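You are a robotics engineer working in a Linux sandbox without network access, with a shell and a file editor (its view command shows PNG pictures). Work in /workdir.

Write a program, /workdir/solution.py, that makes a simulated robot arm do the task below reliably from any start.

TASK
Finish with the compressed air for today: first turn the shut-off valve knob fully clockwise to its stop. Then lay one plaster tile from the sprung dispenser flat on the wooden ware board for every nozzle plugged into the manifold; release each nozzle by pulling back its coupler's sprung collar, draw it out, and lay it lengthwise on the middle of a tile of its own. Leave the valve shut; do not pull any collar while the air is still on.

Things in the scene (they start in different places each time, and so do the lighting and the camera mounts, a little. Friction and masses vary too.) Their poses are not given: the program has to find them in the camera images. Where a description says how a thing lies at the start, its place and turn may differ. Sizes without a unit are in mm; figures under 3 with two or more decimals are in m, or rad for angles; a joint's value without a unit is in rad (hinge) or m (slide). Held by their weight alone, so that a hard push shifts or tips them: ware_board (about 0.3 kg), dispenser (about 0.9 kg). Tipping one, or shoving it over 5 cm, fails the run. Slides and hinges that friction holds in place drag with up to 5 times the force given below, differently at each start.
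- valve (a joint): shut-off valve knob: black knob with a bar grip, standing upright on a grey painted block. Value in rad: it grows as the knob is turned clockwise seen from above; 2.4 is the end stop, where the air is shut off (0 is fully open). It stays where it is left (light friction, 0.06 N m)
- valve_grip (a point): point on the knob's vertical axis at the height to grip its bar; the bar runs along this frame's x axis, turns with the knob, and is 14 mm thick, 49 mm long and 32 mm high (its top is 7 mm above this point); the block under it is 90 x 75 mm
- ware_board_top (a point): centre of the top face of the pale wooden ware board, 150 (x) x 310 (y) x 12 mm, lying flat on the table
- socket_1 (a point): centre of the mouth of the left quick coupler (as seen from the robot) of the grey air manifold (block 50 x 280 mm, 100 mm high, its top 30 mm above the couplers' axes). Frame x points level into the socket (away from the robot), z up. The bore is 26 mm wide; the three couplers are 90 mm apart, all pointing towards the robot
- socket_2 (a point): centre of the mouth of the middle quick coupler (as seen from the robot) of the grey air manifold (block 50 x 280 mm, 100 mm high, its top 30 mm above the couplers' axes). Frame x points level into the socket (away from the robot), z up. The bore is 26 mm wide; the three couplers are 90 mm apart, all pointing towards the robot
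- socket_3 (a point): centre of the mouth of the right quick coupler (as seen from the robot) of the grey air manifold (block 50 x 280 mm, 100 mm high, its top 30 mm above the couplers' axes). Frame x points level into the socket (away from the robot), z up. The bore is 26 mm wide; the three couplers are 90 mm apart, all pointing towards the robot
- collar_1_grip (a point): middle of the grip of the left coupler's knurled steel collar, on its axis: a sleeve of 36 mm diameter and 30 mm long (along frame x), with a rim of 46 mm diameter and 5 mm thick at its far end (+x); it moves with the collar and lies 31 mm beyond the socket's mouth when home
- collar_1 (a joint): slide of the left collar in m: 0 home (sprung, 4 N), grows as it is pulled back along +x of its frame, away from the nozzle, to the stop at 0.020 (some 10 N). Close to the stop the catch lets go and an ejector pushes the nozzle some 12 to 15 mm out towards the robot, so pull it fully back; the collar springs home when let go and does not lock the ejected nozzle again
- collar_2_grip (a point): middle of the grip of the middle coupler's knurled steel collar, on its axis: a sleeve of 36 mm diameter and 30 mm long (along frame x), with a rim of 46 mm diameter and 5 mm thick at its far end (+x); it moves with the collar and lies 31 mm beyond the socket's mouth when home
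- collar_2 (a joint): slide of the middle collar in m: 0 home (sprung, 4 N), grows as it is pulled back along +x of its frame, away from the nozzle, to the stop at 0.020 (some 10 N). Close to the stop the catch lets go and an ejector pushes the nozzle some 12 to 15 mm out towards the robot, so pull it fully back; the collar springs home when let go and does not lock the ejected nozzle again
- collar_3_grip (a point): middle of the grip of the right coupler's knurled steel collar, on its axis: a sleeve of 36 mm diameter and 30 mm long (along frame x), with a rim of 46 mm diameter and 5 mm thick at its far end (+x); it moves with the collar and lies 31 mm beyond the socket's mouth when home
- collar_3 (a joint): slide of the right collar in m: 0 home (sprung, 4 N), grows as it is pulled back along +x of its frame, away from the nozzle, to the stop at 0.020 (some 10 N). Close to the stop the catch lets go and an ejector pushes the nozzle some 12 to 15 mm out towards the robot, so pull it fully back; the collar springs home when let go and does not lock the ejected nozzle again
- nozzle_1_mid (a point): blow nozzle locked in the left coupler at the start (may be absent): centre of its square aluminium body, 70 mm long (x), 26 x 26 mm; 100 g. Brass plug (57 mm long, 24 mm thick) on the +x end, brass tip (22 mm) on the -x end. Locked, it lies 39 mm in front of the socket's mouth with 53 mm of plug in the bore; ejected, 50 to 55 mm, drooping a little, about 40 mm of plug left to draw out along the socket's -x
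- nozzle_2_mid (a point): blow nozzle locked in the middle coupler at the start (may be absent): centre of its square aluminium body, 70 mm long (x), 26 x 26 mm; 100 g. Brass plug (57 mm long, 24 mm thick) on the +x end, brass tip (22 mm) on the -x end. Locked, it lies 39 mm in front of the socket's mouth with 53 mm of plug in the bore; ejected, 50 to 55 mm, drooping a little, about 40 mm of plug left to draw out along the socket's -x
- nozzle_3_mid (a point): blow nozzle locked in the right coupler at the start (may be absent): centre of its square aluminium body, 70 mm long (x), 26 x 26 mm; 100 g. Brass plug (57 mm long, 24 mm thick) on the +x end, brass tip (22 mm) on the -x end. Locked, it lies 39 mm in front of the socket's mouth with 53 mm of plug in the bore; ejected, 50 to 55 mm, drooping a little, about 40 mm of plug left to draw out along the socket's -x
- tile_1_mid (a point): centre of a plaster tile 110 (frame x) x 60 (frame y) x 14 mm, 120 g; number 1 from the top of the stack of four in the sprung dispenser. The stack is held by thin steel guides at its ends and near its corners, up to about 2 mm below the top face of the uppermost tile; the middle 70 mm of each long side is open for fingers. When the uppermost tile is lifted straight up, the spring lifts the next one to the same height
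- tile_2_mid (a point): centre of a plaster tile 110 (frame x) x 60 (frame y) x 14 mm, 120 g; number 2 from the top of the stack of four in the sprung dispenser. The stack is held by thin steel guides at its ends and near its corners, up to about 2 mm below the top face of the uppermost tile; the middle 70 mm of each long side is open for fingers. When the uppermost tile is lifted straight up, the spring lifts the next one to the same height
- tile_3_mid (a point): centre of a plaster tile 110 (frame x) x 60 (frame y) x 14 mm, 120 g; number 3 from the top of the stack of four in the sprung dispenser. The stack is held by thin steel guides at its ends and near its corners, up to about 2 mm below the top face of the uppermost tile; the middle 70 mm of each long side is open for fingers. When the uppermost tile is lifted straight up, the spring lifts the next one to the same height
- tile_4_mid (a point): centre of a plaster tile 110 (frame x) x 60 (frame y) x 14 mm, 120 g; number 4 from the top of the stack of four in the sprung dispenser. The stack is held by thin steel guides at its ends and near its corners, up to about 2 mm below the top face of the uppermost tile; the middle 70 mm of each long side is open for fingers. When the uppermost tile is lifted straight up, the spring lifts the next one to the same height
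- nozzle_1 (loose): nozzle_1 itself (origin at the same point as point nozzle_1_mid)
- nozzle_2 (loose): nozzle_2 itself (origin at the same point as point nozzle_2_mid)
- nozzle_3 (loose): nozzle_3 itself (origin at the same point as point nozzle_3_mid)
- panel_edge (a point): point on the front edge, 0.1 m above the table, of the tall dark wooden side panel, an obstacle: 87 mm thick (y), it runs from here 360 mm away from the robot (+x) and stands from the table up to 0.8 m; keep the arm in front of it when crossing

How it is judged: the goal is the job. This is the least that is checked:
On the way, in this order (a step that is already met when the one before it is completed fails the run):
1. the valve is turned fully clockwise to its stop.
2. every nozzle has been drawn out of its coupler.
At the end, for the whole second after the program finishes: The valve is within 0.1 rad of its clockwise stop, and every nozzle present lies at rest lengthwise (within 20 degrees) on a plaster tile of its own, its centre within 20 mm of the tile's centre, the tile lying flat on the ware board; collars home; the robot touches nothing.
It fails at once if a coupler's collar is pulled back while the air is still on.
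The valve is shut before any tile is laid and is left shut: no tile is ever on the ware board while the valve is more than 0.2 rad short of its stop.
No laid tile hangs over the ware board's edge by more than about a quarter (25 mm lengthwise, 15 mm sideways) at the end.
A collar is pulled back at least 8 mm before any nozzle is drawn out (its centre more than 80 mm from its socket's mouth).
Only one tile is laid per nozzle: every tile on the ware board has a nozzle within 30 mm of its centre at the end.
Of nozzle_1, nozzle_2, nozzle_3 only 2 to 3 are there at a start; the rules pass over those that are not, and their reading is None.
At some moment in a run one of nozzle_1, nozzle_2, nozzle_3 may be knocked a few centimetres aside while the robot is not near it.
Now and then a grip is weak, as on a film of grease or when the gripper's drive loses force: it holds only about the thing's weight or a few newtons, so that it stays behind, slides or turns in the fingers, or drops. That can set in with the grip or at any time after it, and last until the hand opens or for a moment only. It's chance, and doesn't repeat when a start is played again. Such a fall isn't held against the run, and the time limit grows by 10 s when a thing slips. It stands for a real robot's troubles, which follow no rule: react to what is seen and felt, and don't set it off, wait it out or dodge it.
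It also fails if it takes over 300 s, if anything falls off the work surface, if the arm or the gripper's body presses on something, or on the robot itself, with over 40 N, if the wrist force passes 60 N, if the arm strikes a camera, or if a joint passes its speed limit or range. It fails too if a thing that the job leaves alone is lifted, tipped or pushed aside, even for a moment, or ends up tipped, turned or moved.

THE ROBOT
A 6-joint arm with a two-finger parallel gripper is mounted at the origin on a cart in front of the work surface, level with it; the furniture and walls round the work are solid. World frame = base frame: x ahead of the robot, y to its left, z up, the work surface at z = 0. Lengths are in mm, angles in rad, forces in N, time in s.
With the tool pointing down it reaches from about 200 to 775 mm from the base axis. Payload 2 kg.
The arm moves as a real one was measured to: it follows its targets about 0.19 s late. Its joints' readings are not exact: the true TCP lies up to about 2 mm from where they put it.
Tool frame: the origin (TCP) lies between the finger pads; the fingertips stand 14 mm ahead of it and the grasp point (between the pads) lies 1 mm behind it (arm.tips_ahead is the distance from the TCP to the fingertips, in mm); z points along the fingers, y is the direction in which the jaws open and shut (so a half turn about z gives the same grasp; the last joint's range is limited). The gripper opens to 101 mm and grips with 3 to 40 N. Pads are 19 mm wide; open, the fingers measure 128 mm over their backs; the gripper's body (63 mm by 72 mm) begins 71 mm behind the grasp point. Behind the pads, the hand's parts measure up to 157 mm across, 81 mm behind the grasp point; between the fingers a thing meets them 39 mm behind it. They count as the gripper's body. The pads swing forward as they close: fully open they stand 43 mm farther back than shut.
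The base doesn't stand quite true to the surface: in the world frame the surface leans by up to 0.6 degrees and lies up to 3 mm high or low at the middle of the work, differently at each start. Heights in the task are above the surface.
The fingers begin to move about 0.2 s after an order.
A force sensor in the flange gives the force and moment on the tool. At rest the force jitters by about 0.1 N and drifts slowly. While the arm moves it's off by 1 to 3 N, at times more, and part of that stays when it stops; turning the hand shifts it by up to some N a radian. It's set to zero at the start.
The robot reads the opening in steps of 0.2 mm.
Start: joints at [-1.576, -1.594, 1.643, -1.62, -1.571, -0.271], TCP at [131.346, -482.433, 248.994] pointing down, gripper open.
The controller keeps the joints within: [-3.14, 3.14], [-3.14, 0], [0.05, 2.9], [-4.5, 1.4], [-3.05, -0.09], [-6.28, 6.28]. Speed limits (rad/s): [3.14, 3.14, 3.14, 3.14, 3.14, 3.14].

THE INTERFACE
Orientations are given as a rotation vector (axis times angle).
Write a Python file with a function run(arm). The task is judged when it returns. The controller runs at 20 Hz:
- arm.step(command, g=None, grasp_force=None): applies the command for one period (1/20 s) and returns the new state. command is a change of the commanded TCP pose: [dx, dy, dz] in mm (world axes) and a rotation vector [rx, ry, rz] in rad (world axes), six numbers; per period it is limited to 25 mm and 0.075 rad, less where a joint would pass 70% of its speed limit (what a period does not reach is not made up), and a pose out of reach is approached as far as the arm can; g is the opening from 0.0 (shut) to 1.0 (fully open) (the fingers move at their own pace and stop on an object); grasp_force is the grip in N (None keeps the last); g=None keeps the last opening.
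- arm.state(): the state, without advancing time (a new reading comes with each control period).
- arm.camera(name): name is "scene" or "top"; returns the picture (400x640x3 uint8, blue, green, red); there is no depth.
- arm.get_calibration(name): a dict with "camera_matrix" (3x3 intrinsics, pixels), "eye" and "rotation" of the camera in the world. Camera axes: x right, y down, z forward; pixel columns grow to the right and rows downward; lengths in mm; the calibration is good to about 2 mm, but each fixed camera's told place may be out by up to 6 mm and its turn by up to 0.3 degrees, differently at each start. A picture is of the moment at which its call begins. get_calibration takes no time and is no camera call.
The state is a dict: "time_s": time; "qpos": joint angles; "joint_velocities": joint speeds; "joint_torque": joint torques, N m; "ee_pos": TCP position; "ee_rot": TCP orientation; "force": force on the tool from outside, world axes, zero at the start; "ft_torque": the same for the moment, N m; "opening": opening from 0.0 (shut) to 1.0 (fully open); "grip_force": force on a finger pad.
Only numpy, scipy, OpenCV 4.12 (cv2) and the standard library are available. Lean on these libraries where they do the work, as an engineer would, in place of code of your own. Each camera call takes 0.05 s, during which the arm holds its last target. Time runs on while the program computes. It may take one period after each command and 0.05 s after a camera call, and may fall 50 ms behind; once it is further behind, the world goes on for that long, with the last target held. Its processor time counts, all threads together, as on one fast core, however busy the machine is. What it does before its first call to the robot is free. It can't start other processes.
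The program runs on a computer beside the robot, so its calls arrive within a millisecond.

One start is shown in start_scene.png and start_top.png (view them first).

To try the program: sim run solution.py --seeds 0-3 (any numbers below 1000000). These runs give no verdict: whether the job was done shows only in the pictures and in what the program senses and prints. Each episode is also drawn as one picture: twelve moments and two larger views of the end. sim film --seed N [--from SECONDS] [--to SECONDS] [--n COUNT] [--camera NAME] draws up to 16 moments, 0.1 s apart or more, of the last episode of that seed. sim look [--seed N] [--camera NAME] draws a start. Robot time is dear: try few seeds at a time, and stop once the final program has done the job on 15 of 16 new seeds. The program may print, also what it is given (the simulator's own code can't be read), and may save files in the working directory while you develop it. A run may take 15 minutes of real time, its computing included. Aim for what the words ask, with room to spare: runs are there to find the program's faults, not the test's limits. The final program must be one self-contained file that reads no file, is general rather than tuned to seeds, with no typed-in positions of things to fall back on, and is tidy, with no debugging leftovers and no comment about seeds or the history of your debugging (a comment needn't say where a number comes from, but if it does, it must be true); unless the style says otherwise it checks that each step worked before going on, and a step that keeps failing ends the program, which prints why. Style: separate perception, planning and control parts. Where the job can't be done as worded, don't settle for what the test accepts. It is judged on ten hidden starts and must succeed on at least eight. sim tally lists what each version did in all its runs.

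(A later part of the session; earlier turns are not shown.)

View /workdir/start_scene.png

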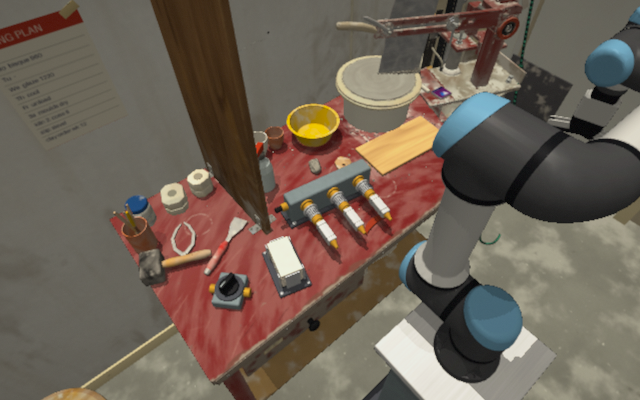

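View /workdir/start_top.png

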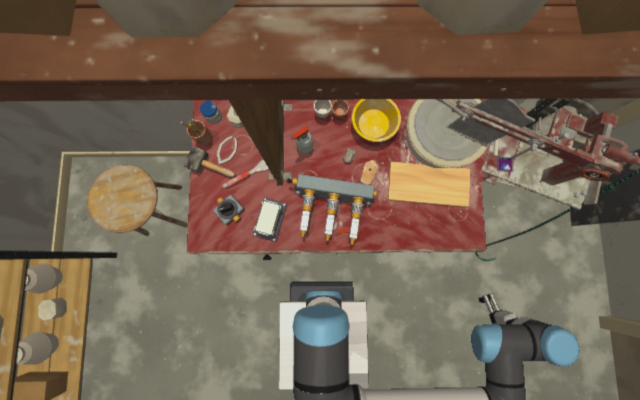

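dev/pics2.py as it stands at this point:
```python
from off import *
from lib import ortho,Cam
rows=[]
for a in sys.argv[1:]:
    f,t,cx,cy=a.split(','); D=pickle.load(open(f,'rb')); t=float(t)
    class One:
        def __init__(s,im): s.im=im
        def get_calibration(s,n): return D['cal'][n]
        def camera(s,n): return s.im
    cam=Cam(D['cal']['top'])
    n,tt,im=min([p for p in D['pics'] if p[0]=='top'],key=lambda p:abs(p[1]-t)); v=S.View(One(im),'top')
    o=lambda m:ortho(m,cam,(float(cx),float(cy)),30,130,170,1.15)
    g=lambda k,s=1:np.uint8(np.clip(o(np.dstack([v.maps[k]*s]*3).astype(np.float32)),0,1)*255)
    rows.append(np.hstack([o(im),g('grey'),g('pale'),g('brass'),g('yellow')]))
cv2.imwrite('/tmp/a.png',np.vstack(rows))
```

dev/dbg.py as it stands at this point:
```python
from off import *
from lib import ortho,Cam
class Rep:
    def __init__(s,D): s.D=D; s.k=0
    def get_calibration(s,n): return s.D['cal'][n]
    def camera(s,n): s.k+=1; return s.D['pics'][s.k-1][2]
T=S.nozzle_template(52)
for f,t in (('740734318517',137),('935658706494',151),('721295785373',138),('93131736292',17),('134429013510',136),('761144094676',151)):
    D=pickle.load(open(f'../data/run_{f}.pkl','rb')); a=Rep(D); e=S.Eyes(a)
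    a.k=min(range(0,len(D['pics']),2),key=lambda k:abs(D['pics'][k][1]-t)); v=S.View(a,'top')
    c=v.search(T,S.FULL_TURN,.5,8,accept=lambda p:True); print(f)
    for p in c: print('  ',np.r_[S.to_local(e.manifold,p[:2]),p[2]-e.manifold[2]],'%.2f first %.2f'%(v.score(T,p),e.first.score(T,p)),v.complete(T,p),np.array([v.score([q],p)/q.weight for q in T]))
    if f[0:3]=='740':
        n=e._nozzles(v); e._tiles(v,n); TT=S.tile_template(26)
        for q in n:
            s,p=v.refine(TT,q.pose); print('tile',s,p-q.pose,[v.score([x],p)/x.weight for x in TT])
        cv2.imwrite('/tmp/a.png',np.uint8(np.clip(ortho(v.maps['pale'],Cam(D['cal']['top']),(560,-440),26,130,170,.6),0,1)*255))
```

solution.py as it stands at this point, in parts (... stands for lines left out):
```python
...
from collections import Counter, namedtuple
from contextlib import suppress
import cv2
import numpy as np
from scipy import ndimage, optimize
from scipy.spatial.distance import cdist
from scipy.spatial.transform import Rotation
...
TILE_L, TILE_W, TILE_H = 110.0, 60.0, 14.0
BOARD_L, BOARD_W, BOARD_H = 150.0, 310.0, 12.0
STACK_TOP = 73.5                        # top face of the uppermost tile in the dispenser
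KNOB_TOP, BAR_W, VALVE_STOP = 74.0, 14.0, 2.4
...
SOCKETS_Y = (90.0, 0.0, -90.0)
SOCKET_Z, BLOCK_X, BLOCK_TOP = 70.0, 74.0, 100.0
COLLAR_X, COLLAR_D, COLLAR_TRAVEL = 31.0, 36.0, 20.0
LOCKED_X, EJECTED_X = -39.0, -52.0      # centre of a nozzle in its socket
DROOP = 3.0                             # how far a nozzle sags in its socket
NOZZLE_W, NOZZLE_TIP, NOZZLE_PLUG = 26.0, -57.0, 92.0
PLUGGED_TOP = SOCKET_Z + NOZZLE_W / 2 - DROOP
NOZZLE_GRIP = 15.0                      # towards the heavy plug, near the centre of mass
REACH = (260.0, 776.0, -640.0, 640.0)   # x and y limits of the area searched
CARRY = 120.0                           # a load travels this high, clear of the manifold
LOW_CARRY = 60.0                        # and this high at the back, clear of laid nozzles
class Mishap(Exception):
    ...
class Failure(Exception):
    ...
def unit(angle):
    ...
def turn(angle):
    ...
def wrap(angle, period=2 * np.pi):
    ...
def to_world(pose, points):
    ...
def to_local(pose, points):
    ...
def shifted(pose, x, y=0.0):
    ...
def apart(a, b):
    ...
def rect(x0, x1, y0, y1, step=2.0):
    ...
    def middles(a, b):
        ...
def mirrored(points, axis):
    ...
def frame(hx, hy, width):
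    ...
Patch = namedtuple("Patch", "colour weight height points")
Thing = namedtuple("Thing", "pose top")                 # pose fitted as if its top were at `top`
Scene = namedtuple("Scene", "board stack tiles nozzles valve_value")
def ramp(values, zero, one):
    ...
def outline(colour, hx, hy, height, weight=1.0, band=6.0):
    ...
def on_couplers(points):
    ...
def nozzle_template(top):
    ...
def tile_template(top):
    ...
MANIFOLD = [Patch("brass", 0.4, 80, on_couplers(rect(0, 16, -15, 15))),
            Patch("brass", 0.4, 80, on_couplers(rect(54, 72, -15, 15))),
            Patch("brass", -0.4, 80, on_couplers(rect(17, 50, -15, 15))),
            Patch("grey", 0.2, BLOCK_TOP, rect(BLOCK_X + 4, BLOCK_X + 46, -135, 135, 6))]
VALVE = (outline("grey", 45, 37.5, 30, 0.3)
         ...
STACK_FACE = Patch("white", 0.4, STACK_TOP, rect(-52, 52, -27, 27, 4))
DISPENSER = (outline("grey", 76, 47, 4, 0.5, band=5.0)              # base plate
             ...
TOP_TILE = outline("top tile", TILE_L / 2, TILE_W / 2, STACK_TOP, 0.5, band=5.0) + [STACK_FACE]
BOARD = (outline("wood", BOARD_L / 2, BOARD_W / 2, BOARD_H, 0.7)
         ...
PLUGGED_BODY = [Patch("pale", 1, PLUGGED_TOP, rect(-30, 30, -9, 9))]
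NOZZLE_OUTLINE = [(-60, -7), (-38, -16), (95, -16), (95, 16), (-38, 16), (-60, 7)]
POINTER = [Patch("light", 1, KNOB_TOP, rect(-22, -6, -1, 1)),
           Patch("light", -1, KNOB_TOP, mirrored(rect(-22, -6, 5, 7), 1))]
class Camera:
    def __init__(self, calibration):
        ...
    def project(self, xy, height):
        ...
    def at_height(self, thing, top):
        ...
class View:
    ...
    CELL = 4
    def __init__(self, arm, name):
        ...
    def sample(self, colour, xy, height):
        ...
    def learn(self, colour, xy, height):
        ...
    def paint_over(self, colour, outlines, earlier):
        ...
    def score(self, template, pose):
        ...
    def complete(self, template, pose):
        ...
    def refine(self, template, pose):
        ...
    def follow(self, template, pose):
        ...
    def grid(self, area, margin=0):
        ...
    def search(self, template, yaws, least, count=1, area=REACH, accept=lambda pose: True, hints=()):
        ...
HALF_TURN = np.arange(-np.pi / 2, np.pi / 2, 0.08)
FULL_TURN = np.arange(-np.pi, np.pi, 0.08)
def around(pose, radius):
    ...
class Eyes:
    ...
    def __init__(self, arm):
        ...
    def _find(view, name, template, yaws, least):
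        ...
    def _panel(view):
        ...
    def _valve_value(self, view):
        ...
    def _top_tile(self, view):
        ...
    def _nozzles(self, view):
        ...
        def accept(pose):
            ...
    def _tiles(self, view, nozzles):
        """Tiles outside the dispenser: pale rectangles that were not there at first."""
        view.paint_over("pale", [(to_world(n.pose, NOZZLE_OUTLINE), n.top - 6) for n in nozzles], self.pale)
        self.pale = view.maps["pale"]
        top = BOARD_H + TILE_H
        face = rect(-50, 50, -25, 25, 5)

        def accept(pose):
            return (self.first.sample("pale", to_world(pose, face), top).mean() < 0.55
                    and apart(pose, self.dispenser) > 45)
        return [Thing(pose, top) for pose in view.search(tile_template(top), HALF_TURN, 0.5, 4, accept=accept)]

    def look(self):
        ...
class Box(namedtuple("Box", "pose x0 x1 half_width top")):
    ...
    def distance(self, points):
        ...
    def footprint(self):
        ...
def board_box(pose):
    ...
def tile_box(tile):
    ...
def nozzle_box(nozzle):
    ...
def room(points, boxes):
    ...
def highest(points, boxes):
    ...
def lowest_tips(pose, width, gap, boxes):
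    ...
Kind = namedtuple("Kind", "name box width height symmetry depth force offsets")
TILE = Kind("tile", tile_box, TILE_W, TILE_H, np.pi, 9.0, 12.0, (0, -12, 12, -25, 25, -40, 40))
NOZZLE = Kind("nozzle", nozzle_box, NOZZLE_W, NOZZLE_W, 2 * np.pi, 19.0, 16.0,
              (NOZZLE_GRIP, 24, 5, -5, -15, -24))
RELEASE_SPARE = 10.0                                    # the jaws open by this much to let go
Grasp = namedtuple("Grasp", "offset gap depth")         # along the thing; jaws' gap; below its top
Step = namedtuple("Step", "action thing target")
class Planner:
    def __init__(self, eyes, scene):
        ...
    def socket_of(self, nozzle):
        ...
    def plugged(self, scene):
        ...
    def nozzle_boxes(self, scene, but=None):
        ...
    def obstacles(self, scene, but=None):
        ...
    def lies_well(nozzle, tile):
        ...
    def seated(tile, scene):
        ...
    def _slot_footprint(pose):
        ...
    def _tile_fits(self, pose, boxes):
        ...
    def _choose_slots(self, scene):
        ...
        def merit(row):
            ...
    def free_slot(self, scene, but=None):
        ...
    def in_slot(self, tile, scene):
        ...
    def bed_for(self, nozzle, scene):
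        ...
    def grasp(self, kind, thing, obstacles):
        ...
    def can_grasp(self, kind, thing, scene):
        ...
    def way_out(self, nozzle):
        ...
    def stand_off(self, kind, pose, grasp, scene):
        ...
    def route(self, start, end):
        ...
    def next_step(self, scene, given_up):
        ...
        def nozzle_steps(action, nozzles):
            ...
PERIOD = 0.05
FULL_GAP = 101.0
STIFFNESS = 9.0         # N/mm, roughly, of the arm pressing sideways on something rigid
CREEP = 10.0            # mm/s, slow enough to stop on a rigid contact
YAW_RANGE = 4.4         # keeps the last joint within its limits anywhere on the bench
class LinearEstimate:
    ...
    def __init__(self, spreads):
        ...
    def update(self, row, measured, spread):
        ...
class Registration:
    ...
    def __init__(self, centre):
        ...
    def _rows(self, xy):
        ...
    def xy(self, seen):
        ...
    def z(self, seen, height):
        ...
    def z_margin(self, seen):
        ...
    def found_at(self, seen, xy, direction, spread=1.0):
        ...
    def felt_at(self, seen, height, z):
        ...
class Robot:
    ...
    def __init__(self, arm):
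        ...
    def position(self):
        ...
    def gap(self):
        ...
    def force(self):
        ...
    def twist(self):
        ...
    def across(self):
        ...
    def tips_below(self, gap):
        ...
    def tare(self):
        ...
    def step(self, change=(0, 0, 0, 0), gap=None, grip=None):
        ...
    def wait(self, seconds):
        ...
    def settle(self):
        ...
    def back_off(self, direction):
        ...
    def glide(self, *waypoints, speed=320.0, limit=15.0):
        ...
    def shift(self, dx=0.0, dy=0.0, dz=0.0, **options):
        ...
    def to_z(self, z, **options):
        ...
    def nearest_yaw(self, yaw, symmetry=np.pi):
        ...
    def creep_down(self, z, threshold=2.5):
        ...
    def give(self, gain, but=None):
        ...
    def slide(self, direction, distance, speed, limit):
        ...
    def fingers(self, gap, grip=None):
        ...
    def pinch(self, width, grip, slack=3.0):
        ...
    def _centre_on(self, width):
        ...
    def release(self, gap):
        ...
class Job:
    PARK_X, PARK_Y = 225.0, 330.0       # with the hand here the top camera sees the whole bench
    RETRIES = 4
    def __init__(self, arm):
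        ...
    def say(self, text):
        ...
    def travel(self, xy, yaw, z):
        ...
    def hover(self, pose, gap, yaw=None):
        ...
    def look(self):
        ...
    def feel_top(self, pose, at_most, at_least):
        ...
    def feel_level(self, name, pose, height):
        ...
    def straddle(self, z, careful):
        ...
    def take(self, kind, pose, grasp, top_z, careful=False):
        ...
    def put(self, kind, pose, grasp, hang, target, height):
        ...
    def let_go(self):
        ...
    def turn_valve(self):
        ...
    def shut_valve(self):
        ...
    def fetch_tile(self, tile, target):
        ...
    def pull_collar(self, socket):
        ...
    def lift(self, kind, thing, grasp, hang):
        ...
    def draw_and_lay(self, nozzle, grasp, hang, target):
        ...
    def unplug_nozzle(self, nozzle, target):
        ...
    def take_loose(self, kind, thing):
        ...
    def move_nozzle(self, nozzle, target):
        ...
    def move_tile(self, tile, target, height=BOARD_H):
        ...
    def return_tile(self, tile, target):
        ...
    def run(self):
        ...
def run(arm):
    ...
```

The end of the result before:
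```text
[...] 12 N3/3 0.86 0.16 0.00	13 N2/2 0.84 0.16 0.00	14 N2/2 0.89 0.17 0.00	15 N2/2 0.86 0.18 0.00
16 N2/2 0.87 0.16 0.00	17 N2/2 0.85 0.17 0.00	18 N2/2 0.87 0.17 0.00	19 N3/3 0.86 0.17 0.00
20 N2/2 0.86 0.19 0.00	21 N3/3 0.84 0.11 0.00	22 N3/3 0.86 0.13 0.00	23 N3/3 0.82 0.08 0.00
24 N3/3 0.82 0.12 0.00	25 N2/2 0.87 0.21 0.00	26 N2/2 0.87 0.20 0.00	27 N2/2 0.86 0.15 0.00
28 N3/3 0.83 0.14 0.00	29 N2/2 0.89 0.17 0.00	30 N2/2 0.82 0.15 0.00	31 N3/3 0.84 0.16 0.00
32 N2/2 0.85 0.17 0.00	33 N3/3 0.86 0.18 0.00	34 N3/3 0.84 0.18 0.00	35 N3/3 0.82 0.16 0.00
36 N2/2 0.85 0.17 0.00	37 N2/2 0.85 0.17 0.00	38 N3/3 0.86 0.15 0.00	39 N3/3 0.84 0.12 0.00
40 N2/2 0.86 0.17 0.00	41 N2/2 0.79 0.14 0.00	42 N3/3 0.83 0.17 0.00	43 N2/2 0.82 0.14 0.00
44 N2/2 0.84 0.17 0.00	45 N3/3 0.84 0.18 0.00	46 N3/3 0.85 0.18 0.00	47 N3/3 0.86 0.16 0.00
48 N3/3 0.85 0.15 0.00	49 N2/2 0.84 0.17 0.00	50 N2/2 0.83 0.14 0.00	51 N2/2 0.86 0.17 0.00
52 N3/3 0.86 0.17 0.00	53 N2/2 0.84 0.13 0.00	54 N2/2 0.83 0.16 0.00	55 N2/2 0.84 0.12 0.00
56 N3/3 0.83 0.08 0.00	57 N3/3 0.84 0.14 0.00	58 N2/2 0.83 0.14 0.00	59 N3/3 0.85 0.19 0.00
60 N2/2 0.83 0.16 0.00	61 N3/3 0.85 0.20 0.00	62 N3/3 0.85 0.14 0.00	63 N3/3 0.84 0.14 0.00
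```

```bash
cd /workdir/dev; sed -i "s/^for f,t in .*/for f,t in (('834565968520',171),('834565968520',196),('834565968520',213)):/; s/c=v.search(T,S.FULL_TURN,.5,8,accept=lambda p:True)/cm=v.complete; v.complete=lambda *a:True; c=v.search(T,S.FULL_TURN,.5,4); v.complete=cm/" dbg.py; python3 dbg.py; R=../data/run_834565968520.pkl; python3 pics2.py $R,171,560,-340 $R,196,560,-440 $R,213,560,-440
```

View /tmp/a.png

```text
834565968520
   [  17.46 -404.9    -3.24] 0.79 first 0.24 True [ 0.97  0.91  0.41  0.55 -0.    0.68  0.   -0.  ]
   [  66.95 -146.71    1.46] 0.66 first 0.66 True [ 0.61  0.26  0.86  0.3  -0.    0.74 -0.   -0.  ]
   [ 88.31 114.92   1.17] 0.63 first 0.64 False [ 0.69  0.09  0.91  0.06 -0.    0.96  0.1  -0.  ]
   [  24.4  -142.95    1.82] 0.61 first 0.62 True [ 0.51  0.35  0.68  0.24 -0.    0.75 -0.   -0.  ]
834565968520
   [  18.22 -452.62   -3.24] 0.79 first 0.25 True [ 0.97  0.9   0.37  0.44 -0.    0.78 -0.   -0.  ]
   [  35.14 -376.86   -3.1 ] 0.69 first 0.24 True [ 0.99  0.91  0.26  0.26 -0.    0.65 -0.   -0.  ]
   [  66.04 -146.55    1.43] 0.65 first 0.65 True [ 0.62  0.25  0.87  0.3  -0.    0.74 -0.   -0.  ]
   [72.56 45.38 -1.56] 0.61 first 0.62 False [ 0.42  0.08  0.72  0.34 -0.    1.    0.06  0.01]
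834565968520
   [  46.25 -320.64   -2.23] 0.80 first 0.27 True [ 0.99  0.9   0.32  0.4  -0.    0.89  0.    0.  ]
   [  18.44 -463.88   -3.15] 0.76 first 0.28 True [ 0.99  0.86  0.34  0.45 -0.    0.74 -0.   -0.  ]
   [  64.74 -146.21    1.4 ] 0.65 first 0.65 True [ 0.63  0.24  0.87  0.3  -0.    0.74 -0.   -0.  ]
   [72.59 45.24 -1.56] 0.61 first 0.62 False [ 0.42  0.08  0.72  0.33 -0.    1.    0.06  0.01]
```

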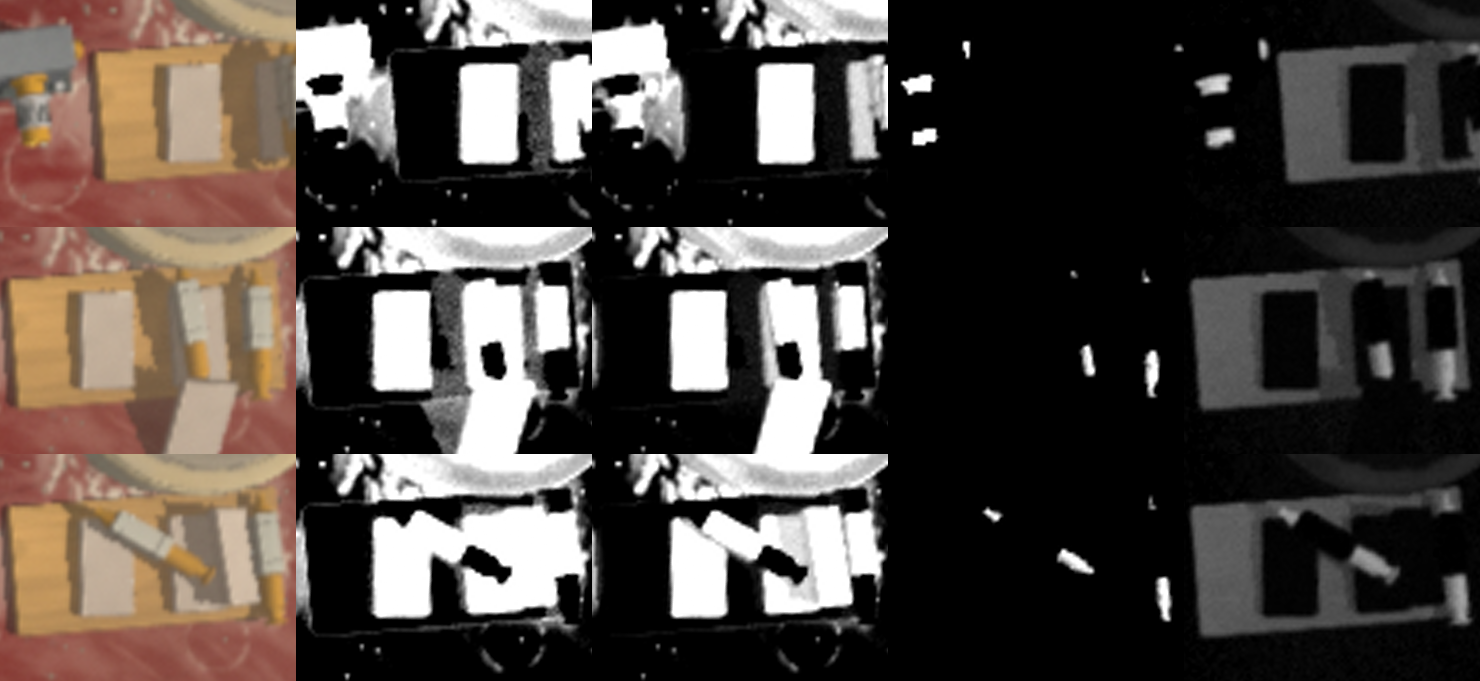

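```bash
cd /workdir && python3 - <<'E'
s=open('solution.py').read()
old='''        return [Thing(pose, top) for pose in view.search(tile_template(top), HALF_TURN, 0.5, 4, accept=accept)]
'''
new='''        tiles = []
        for pose in view.search(tile_template(top), HALF_TURN, 0.5, 4, accept=accept):
            own = to_world(pose, face)      # a match that only bridges two tiles has no face of its own
            for other in tiles:
                own = own[(np.abs(to_local(other.pose, own)) > (TILE_L / 2, TILE_W / 2)).any(axis=1)]
            if len(own) and view.sample("pale", own, top).mean() > 0.6:
                tiles.append(Thing(pose, top))
        return tiles
'''
assert old in s; open('solution.py','w').write(s.replace(old,new))
E
cd dev;  OMP_NUM_THREADS=1 python3 margins.py ../data/run_8345*.pkl ../data/run_9356* ../data/run_7212* ../data/run_7407*| cut -c1-170; cd ..;  sim run dev/wrap.py --seeds 20,33,58,41 2>&1 | cut -c1-230
```

```text
../data/run_834565968520.pkl
  18 N2/2 min 0.86 flipmargin 0.17 fp 0.00 T [] fp 0.00 fetch tile
  28 N2/2 min 0.86 flipmargin 0.17 fp 0.00 T [] fp 0.00 fetch tile
  35 N2/2 min 0.86 flipmargin 0.19 fp 0.00 T [] fp 0.00 fetch tile
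  42 N2/2 min 0.86 flipmargin 0.19 fp 0.00 T [] fp 0.00 fetch tile
  58 N2/2 min 0.86 flipmargin 0.19 fp 0.00 T [0.7] fp 0.00 fetch tile
  69 N2/2 min 0.86 flipmargin 0.17 fp 0.00 T [0.73 0.71] fp 0.42 move tile
 100 N2/2 min 0.86 flipmargin 0.17 fp 0.00 T [0.73 0.69] fp 0.44 unplug nozzle
 139 N2/2 min 0.74 flipmargin 0.20 fp 0.00 T [0.73 0.66] fp 0.38 [ 14.9 -61.1  -3.2] move nozzle
 171 N1/2 min 0.79 flipmargin 0.26 fp 0.00 T [0.71 0.59] fp 0.37 [  2.3 -72.   -3.2] move nozzle
 196 N2/2 min 0.69 flipmargin 0.07 fp 0.00 T [0.72 0.63] fp 0.52 [   5.7 -119.6   -3.2] [ 18.4 -43.   -3. ] move nozzle
 213 N2/2 min 0.76 flipmargin 0.21 fp 0.00 T [0.68 0.51] fp 0.55 [26.4 13.8 -2.2] [   6.6 -130.8   -3.1] move nozzle
../data/run_935658706494.pkl
  18 N2/2 min 0.87 flipmargin 0.16 fp 0.00 T [] fp 0.00 fetch tile
  37 N2/2 min 0.87 flipmargin 0.16 fp 0.00 T [0.81] fp 0.00 fetch tile
  54 N2/2 min 0.87 flipmargin 0.16 fp 0.00 T [0.81 0.81] fp 0.00 unplug nozzle
  81 N2/2 min 0.87 flipmargin 0.18 fp 0.00 T [0.74 0.71] fp 0.00 [-48.1   6.4  -0.1] move nozzle
 100 N2/2 min 0.87 flipmargin 0.18 fp 0.00 T [0.81 0.78] fp 0.00 [-12.7  50.7  -0. ] unplug nozzle
 115 N2/2 min 0.95 flipmargin 0.36 fp 0.00 T [0.81 0.78] fp 0.00 [-12.7  50.6  -0. ] unplug nozzle
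 128 N2/2 min 0.95 flipmargin 0.36 fp 0.00 T [0.81 0.78] fp 0.00 [-12.7  50.7  -0. ] unplug nozzle
 151 N2/2 min 1.01 flipmargin 0.38 fp 0.00 T [0.73 0.72] fp 0.00 [-8.7  3.7 -0.2] [-12.8  50.7  -0. ] move nozzle
 172 N2/2 min 1.01 flipmargin 0.51 fp 0.00 T [0.8  0.78] fp 0.00 [-11.9 -52.6   0. ] [-12.7  50.7  -0. ] None
../data/run_721295785373.pkl
  18 N2/2 min 0.87 flipmargin 0.16 fp 0.00 T [] fp 0.00 fetch tile
  31 N2/2 min 0.87 flipmargin 0.16 fp 0.00 T [0.71] fp 0.00 fetch tile
  55 N2/2 min 0.87 flipmargin 0.16 fp 0.00 T [0.8  0.71] fp 0.00 fetch tile
  78 N2/2 min 0.87 flipmargin 0.17 fp 0.00 T [0.8  0.8  0.71] fp 0.00 unplug nozzle
 105 N2/2 min 0.88 flipmargin 0.18 fp 0.00 T [0.8  0.8  0.71] fp 0.00 [  1.9 210.5   0.2] unplug nozzle
 138 N2/2 min 0.99 flipmargin 0.47 fp 0.00 T [0.8  0.77 0.71] fp 0.00 [  1.9 210.5   0.2] [-10.9 -51.1  -3.1] move nozzle
 161 N2/2 min 0.99 flipmargin 0.48 fp 0.00 T [0.77 0.77 0.71] fp 0.00 [-12.6  48.8  -3.1] [-10.9 -51.   -3.1] None
 162 N2/2 min 0.99 flipmargin 0.48 fp 0.00 T [0.77 0.77 0.71] fp 0.00 [-12.6  48.8  -3.1] [-10.9 -51.1  -3.1] None
../data/run_740734318517.pkl
  18 N2/2 min 0.86 flipmargin 0.17 fp 0.00 T [] fp 0.00 fetch tile
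  38 N2/2 min 0.86 flipmargin 0.17 fp 0.00 T [0.71] fp 0.00 fetch tile
  56 N2/2 min 0.86 flipmargin 0.17 fp 0.00 T [0.73 0.7 ] fp 0.39 unplug nozzle
  86 N2/2 min 0.73 flipmargin 0.20 fp 0.00 T [0.73 0.68] fp 0.39 [ -0.5 -60.5  -3.1] unplug nozzle
 111 N2/2 min 0.86 flipmargin 0.20 fp 0.00 T [0.7  0.69] fp 0.43 [-3.4 42.4 -0.1] unplug nozzle
 137 N2/2 min 0.74 flipmargin 0.22 fp 0.00 T [0.69 0.68] fp 0.43 [-3.4 42.7 -0.1] [ -0.5 -59.8  -3.1] None
 139 N2/2 min 0.74 flipmargin 0.21 fp 0.00 T [0.69 0.68] fp 0.43 [-3.4 42.4 -0.1] [ -0.6 -59.8  -3.1] None
 140 N2/2 min 0.73 flipmargin 0.21 fp 0.00 T [0.69 0.68] fp 0.00 [-3.3 42.4 -0.1] [ -0.5 -59.8  -3.1] None
 141 N2/2 min 0.74 flipmargin 0.22 fp 0.00 T [0.69 0.68] fp 0.43 [-3.5 42.7 -0.1] [ -0.6 -59.8  -3.1] None
 142 N2/2 min 0.73 flipmargin 0.21 fp 0.00 T [0.69 0.68] fp 0.43 [-3.3 42.4 -0.1] [ -0.6 -59.9  -3.1] None
seed 20: ran (117.47 s, 5.87 s of it while the program computed)
  peaks (forces smoothed over 0.04 s; joint_speed as a share of its limit): {'wrist_N': 26.11, 'joint_speed': 0.38}
  printed:
      0.0 s  shut valve
       look 18.8 valve 2.38 stack [0. 0. 0.] tiles noz s2:-39 s0:-39
     18.8 s  fetch tile
       look 38.9 valve 2.4 stack [0. 0. 0.] tiles [ -6.02 -55.46   0.  ] noz s2:-39 s0:-39
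     38.9 s  fetch tile
       look 56.6 valve 2.38 stack [0. 0. 0.] tiles [-6.35 47.67 -0.  ] [ -6.09 -55.57  -0.  ] noz s2:-39 s0:-39
     56.6 s  unplug nozzle
       look 86.6 valve 2.4 stack [0. 0. 0.] tiles [-6.31 47.64 -0.  ] [ -5.94 -56.19  -0.01] noz s0:-39 [ -0.58 -60.62  -3.1 ]
     86.6 s  unplug nozzle
       look 114.2 valve 2.38 stack [0. 0. 0.] tiles [-5.5  46.89 -0.01] [ -5.94 -56.24  -0.01] noz [-1.66 43.75 -3.13] [ -0.61 -60.64  -3.1 ]
       look 115.4 valve 2.38 stack [0. 0. 0.] tiles [-5.49 46.89 -0.01] [ -5.9  -56.18  -0.01] noz [-1.76 43.79 -3.13] [ -0.57 -60.63  -3.1 ]
    Done: the valve is shut and 2 nozzles lie on their tiles.
    reg [ 1.47  5.52 -0.63 -0.11] [ 2.48  0.62 -6.86] slots [(-8, -52), (-8, 50)]
    /workdir/data/run_600110244778.pkl
seed 33: ran (156.46 s, 7.06 s of it while the program computed)
  peaks (forces smoothed over 0.04 s; joint_speed as a share of its limit): {'wrist_N': 24.45, 'joint_speed': 0.4}
  printed:
      0.0 s  shut valve
       look 19.4 valve 2.48 stack [0. 0. 0.] tiles noz s2:-39 s1:-39 s0:-39
     19.4 s  fetch tile
       look 38.7 valve 2.48 stack [0. 0. 0.] tiles [  -8.2  -102.93    0.  ] noz s2:-39 s1:-39 s0:-39
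     38.7 s  fetch tile
       look 55.3 valve 2.48 stack [0. 0. 0.] tiles [-8.12 -0.75  0.01] [  -8.25 -102.93    0.  ] noz s2:-39 s1:-39 s0:-39
     55.3 s  fetch tile
       look 71.4 valve 2.48 stack [0. 0. 0.] tiles [ -8.21 101.5    0.  ] [-8.12 -0.75  0.01] [  -8.2  -102.93    0.  ] noz s2:-39 s1:-39 s0:-40
     71.4 s  unplug nozzle
       look 101.4 valve 2.48 stack [0. 0. 0.] tiles [ -8.22 101.53   0.  ] [-8.11 -0.75  0.01] [  -8.05 -103.09    0.01] noz [  -4.96 -103.72   -3.13] s1:-39 s0:-40
    101.4 s  unplug nozzle
       look 126.8 valve 2.48 stack [0. 0. 0.] tiles [ -8.21 101.51   0.  ] [-7.53 -0.83  0.01] [  -7.99 -103.07    0.01] noz [  -4.96 -103.72   -3.13] [-5.17 -1.02 -3.13] s0:-40
    126.8 s  unplug nozzle
       look 153.4 valve 2.48 stack [0. 0. 0.] tiles [ -7.78 101.29   0.  ] [-7.49 -0.84  0.01] [  -7.95 -103.11    0.01] noz [  -5.   -103.71   -3.13] [ -5.51 101.84  -3.14] [-5.16 -0.89 -3.13]
       look 154.3 valve 2.48 stack [0. 0. 0.] tiles [ -7.83 101.33   0.  ] [-7.59 -0.84  0.01] [  -7.95 -103.11    0.01] noz [  -4.96 -103.71   -3.13] [ -5.44 101.83  -3.14] [-5.24 -0.99 -3.13]
    Done: the valve is shut and 3 nozzles lie on their tiles.
    reg [ 0.53 -1.77 -2.03  1.06] [-0.81 -0.77 -1.81] slots [(-8, -102), (-8, 0), (-8, 102)]
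    /workdir/data/run_690715789150.pkl
seed 58: ran (111.29 s, 5.39 s of it while the program computed)
  peaks (forces smoothed over 0.04 s; joint_speed as a share of its limit): {'wrist_N': 23.61, 'joint_speed': 0.4}
  printed:
      0.0 s  shut valve
       look 17.3 valve 2.48 stack [0. 0. 0.] tiles noz s0:-39 s1:-39
     17.3 s  fetch tile
       look 37.3 valve 2.48 stack [0. 0. 0.] tiles [ -2.68 -48.34  -0.  ] noz s0:-39 s1:-39
     37.3 s  fetch tile
       look 54.4 valve 2.48 stack [0. 0. 0.] tiles [-3.35 52.62 -0.  ] [ -2.69 -48.32  -0.  ] noz s0:-39 s1:-39
     54.4 s  unplug nozzle
       look 82.9 valve 2.48 stack [0. 0. 0.] tiles [-3.25 52.62  0.  ] [ -2.83 -48.35   0.  ] noz [  2.84 -46.09  -3.13] s0:-39
     82.9 s  unplug nozzle
       look 108.4 valve 2.48 stack [0. 0. 0.] tiles [-3.56 52.64  0.  ] [ -2.83 -48.37  -0.  ] noz [  2.95 -45.66  -3.14] [ 1.19 54.12 -3.14]
       look 109.3 valve 2.46 stack [0. 0. 0.] tiles [-3.57 52.63  0.  ] [ -2.84 -48.36  -0.  ] noz [  2.83 -46.05  -3.13] [ 1.22 54.11 -3.14]
    Done: the valve is shut and 2 nozzles lie on their tiles.
    reg [-1.2   1.84  0.16  0.07] [-3.13 -0.55  6.54] slots [(-8, -52), (-8, 50)]
    /workdir/data/run_596136175429.pkl
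seed 41: ran (113.61 s, 5.61 s of it while the program computed)
  peaks (forces smoothed over 0.04 s; joint_speed as a share of its limit): {'wrist_N': 23.71, 'joint_speed': 0.39}
  printed:
      0.0 s  shut valve
       look 18.3 valve 2.42 stack [0. 0. 0.] tiles noz s1:-39 s0:-41
     18.3 s  fetch tile
       look 37.5 valve 2.42 stack [0. 0. 0.] tiles [ -7.65 -51.76  -0.  ] noz s1:-40 s0:-41
     37.5 s  fetch tile
       look 54.7 valve 2.42 stack [0. 0. 0.] tiles [-7.07 50.55 -0.01] [ -7.61 -51.71  -0.  ] noz s1:-39 s0:-41
     54.7 s  unplug nozzle
       look 84.5 valve 2.44 stack [0. 0. 0.] tiles [-7.07 50.55 -0.01] [ -7.59 -51.68  -0.  ] noz s0:-41 [ -2.17 -54.29  -3.13]
     84.5 s  unplug nozzle
       look 110.6 valve 2.42 stack [0. 0. 0.] tiles [-6.9  50.59 -0.01] [ -7.82 -51.64  -0.  ] noz [-3.9  49.15 -3.16] [ -2.95 -53.4   -3.15]
       look 111.3 valve 2.42 stack [0. 0. 0.] tiles [-6.86 50.52 -0.01] [ -7.72 -51.67  -0.  ] noz [-3.96 49.13 -3.16] [ -2.9  -54.29  -3.13]
    Done: the valve is shut and 2 nozzles lie on their tiles.
    reg [ 4.58 -3.12  0.92 -1.02] [ 2.53  3.1  -9.47] slots [(-8, -52), (-8, 50)]
    /workdir/data/run_598413383451.pkl
seed 20 drawn, picture: /workdir/pics/film_84_20.png
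seed 33 drawn, picture: /workdir/pics/film_84_33.png
seed 41 drawn, picture: /workdir/pics/film_84_41.png
seed 58 drawn, picture: /workdir/pics/film_84_58.png
4 run
```

```bash
cd /workdir/dev; cat inject.py faults.json; python3 - <<'E'
import glob,pickle,itertools,numpy as np
for f in sorted(glob.glob('../data/run_*.pkl')):
    L=pickle.load(open(f,'rb'))['log']; r=[]
    for tag,g in itertools.groupby(L,lambda l:l[0]):
        g=list(g)
        if tag.endswith('travel/glide'):
            F=np.array([l[2]['force'] for l in g]); r.append((np.linalg.norm(F-F[0],axis=1).max(),abs(g[-1][1][3]-g[0][1][3])))
    r.sort(reverse=True); print(f,[(round(float(a),1),round(float(b),1)) for a,b in r[:3]], 'no turn',round(max([a for a,b in r if b<.3]),1))
E
```

```text
# faults: (tag substring, which entry into that tag, ticks after entry, kind, arg)
import sys; sys.path.insert(0,'/workdir/dev'); sys.dont_write_bytecode=True
import numpy as np, wrap, json
S=wrap.S
def run(arm):
    eye=arm.get_calibration('top')['eye']; plan=json.load(open('/workdir/dev/faults.json'))
    import pickle
    seed=[k for k in plan if np.allclose(pickle.load(open(f'/workdir/data/seed{k}.pkl','rb'))['top_cal']['eye'],eye)][0]
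    F=[dict(tag=f[0],n=f[1],t=f[2],kind=f[3],seen=0,since=None,last=False) for f in plan[seed] if f[3]!='misplace']
    M={(f[0],f[1]):f[2] for f in plan[seed] if f[3]=='misplace'}; cnt={'tile':0,'nozzle':0}
    op=S.Job.put
    def put(self,kind,pose,grasp,hang,target,height):
        cnt[kind.name]+=1; d=M.get((kind.name,cnt[kind.name]))
        if d: print('   INJECT misplace',d); target=S.shifted(target,d[0],d[1])+(0,0,d[2])
        return op(self,kind,pose,grasp,hang,target,height)
    S.Job.put=put
    st={'reclose':0}
    def hook(p,tag,rob,c,g,f):
        for x in F:
            on=x['tag'] in tag
            if on and not x['last']: x['seen']+=1; x['since']=0
            x['last']=on
            if on:
                if x['seen']==x['n'] and x['since']==x['t']:
                    print('   INJECT',x['kind'],tag,rob.position); g=(rob.gap+14)/101; st['reclose']=5
                x['since']+=1
        if st['reclose']:
            st['reclose']-=1
            if st['reclose']==0 and g is None: g=0.
        return c,g,f
    try: wrap.run(arm,hook)
    finally: S.Job.put=op
{"2":[["fetch_tile/put/travel/glide",1,22,"drop"],["unplug_nozzle/draw_and_lay/put/travel/to_z",1,4,"drop"]],
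 "3":[["fetch_tile/put/travel/to_z",1,3,"drop"],["fetch_tile/put/glide",1,2,"drop"],["unplug_nozzle/draw_and_lay/put/travel/glide",1,30,"drop"]],
 "20":[["fetch_tile/put/travel/glide",2,6,"drop"],["nozzle",1,[-35,0,0],"misplace"]]}
../data/run_134429013510.pkl [(3.7, 1.2), (3.5, 1.5), (2.6, 0.1)] no turn 2.6
../data/run_148207524497.pkl [(3.3, 1.0), (3.0, 0.5), (2.9, 0.3)] no turn 2.3
../data/run_235575011108.pkl [(3.6, 0.8), (3.2, 0.6), (3.2, 0.6)] no turn 2.6
../data/run_29919644680.pkl [(38.4, 0.1), (33.1, 0.0), (28.7, 0.2)] no turn 38.4
../data/run_596136175429.pkl [(10.8, 3.4), (10.2, 2.9), (2.9, 0.4)] no turn 2.7
../data/run_598413383451.pkl [(3.1, 3.1), (2.6, 1.5), (2.4, 0.1)] no turn 2.4
../data/run_600110244778.pkl [(9.3, 3.1), (9.0, 3.1), (5.8, 1.3)] no turn 2.5
../data/run_690715789150.pkl [(3.4, 2.8), (3.1, 3.5), (3.1, 3.5)] no turn 2.7
../data/run_721295785373.pkl [(3.4, 2.9), (3.1, 3.2), (2.5, 0.2)] no turn 2.5
../data/run_740734318517.pkl [(9.6, 3.1), (9.3, 3.1), (9.3, 3.1)] no turn 2.8
../data/run_761144094676.pkl [(3.2, 0.4), (2.9, 0.3), (2.7, 0.0)] no turn 2.7
../data/run_771576757599.pkl [(3.5, 3.1), (3.1, 1.9), (2.7, 1.0)] no turn 2.5
../data/run_793944347495.pkl [(2.6, 0.0), (2.5, 0.1), (2.5, 0.3)] no turn 2.6
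../data/run_834565968520.pkl [(9.8, 3.1), (9.6, 3.1), (6.0, 1.5)] no turn 2.7
../data/run_864821291860.pkl [(2.4, 0.0), (2.3, 0.0), (2.3, 0.6)] no turn 2.4
../data/run_93131736292.pkl [(3.2, 0.1), (2.6, 0.1), (2.6, 0.1)] no turn 3.2
../data/run_935658706494.pkl [(2.6, 0.0), (2.5, 0.0), (2.5, 0.8)] no turn 2.6
```

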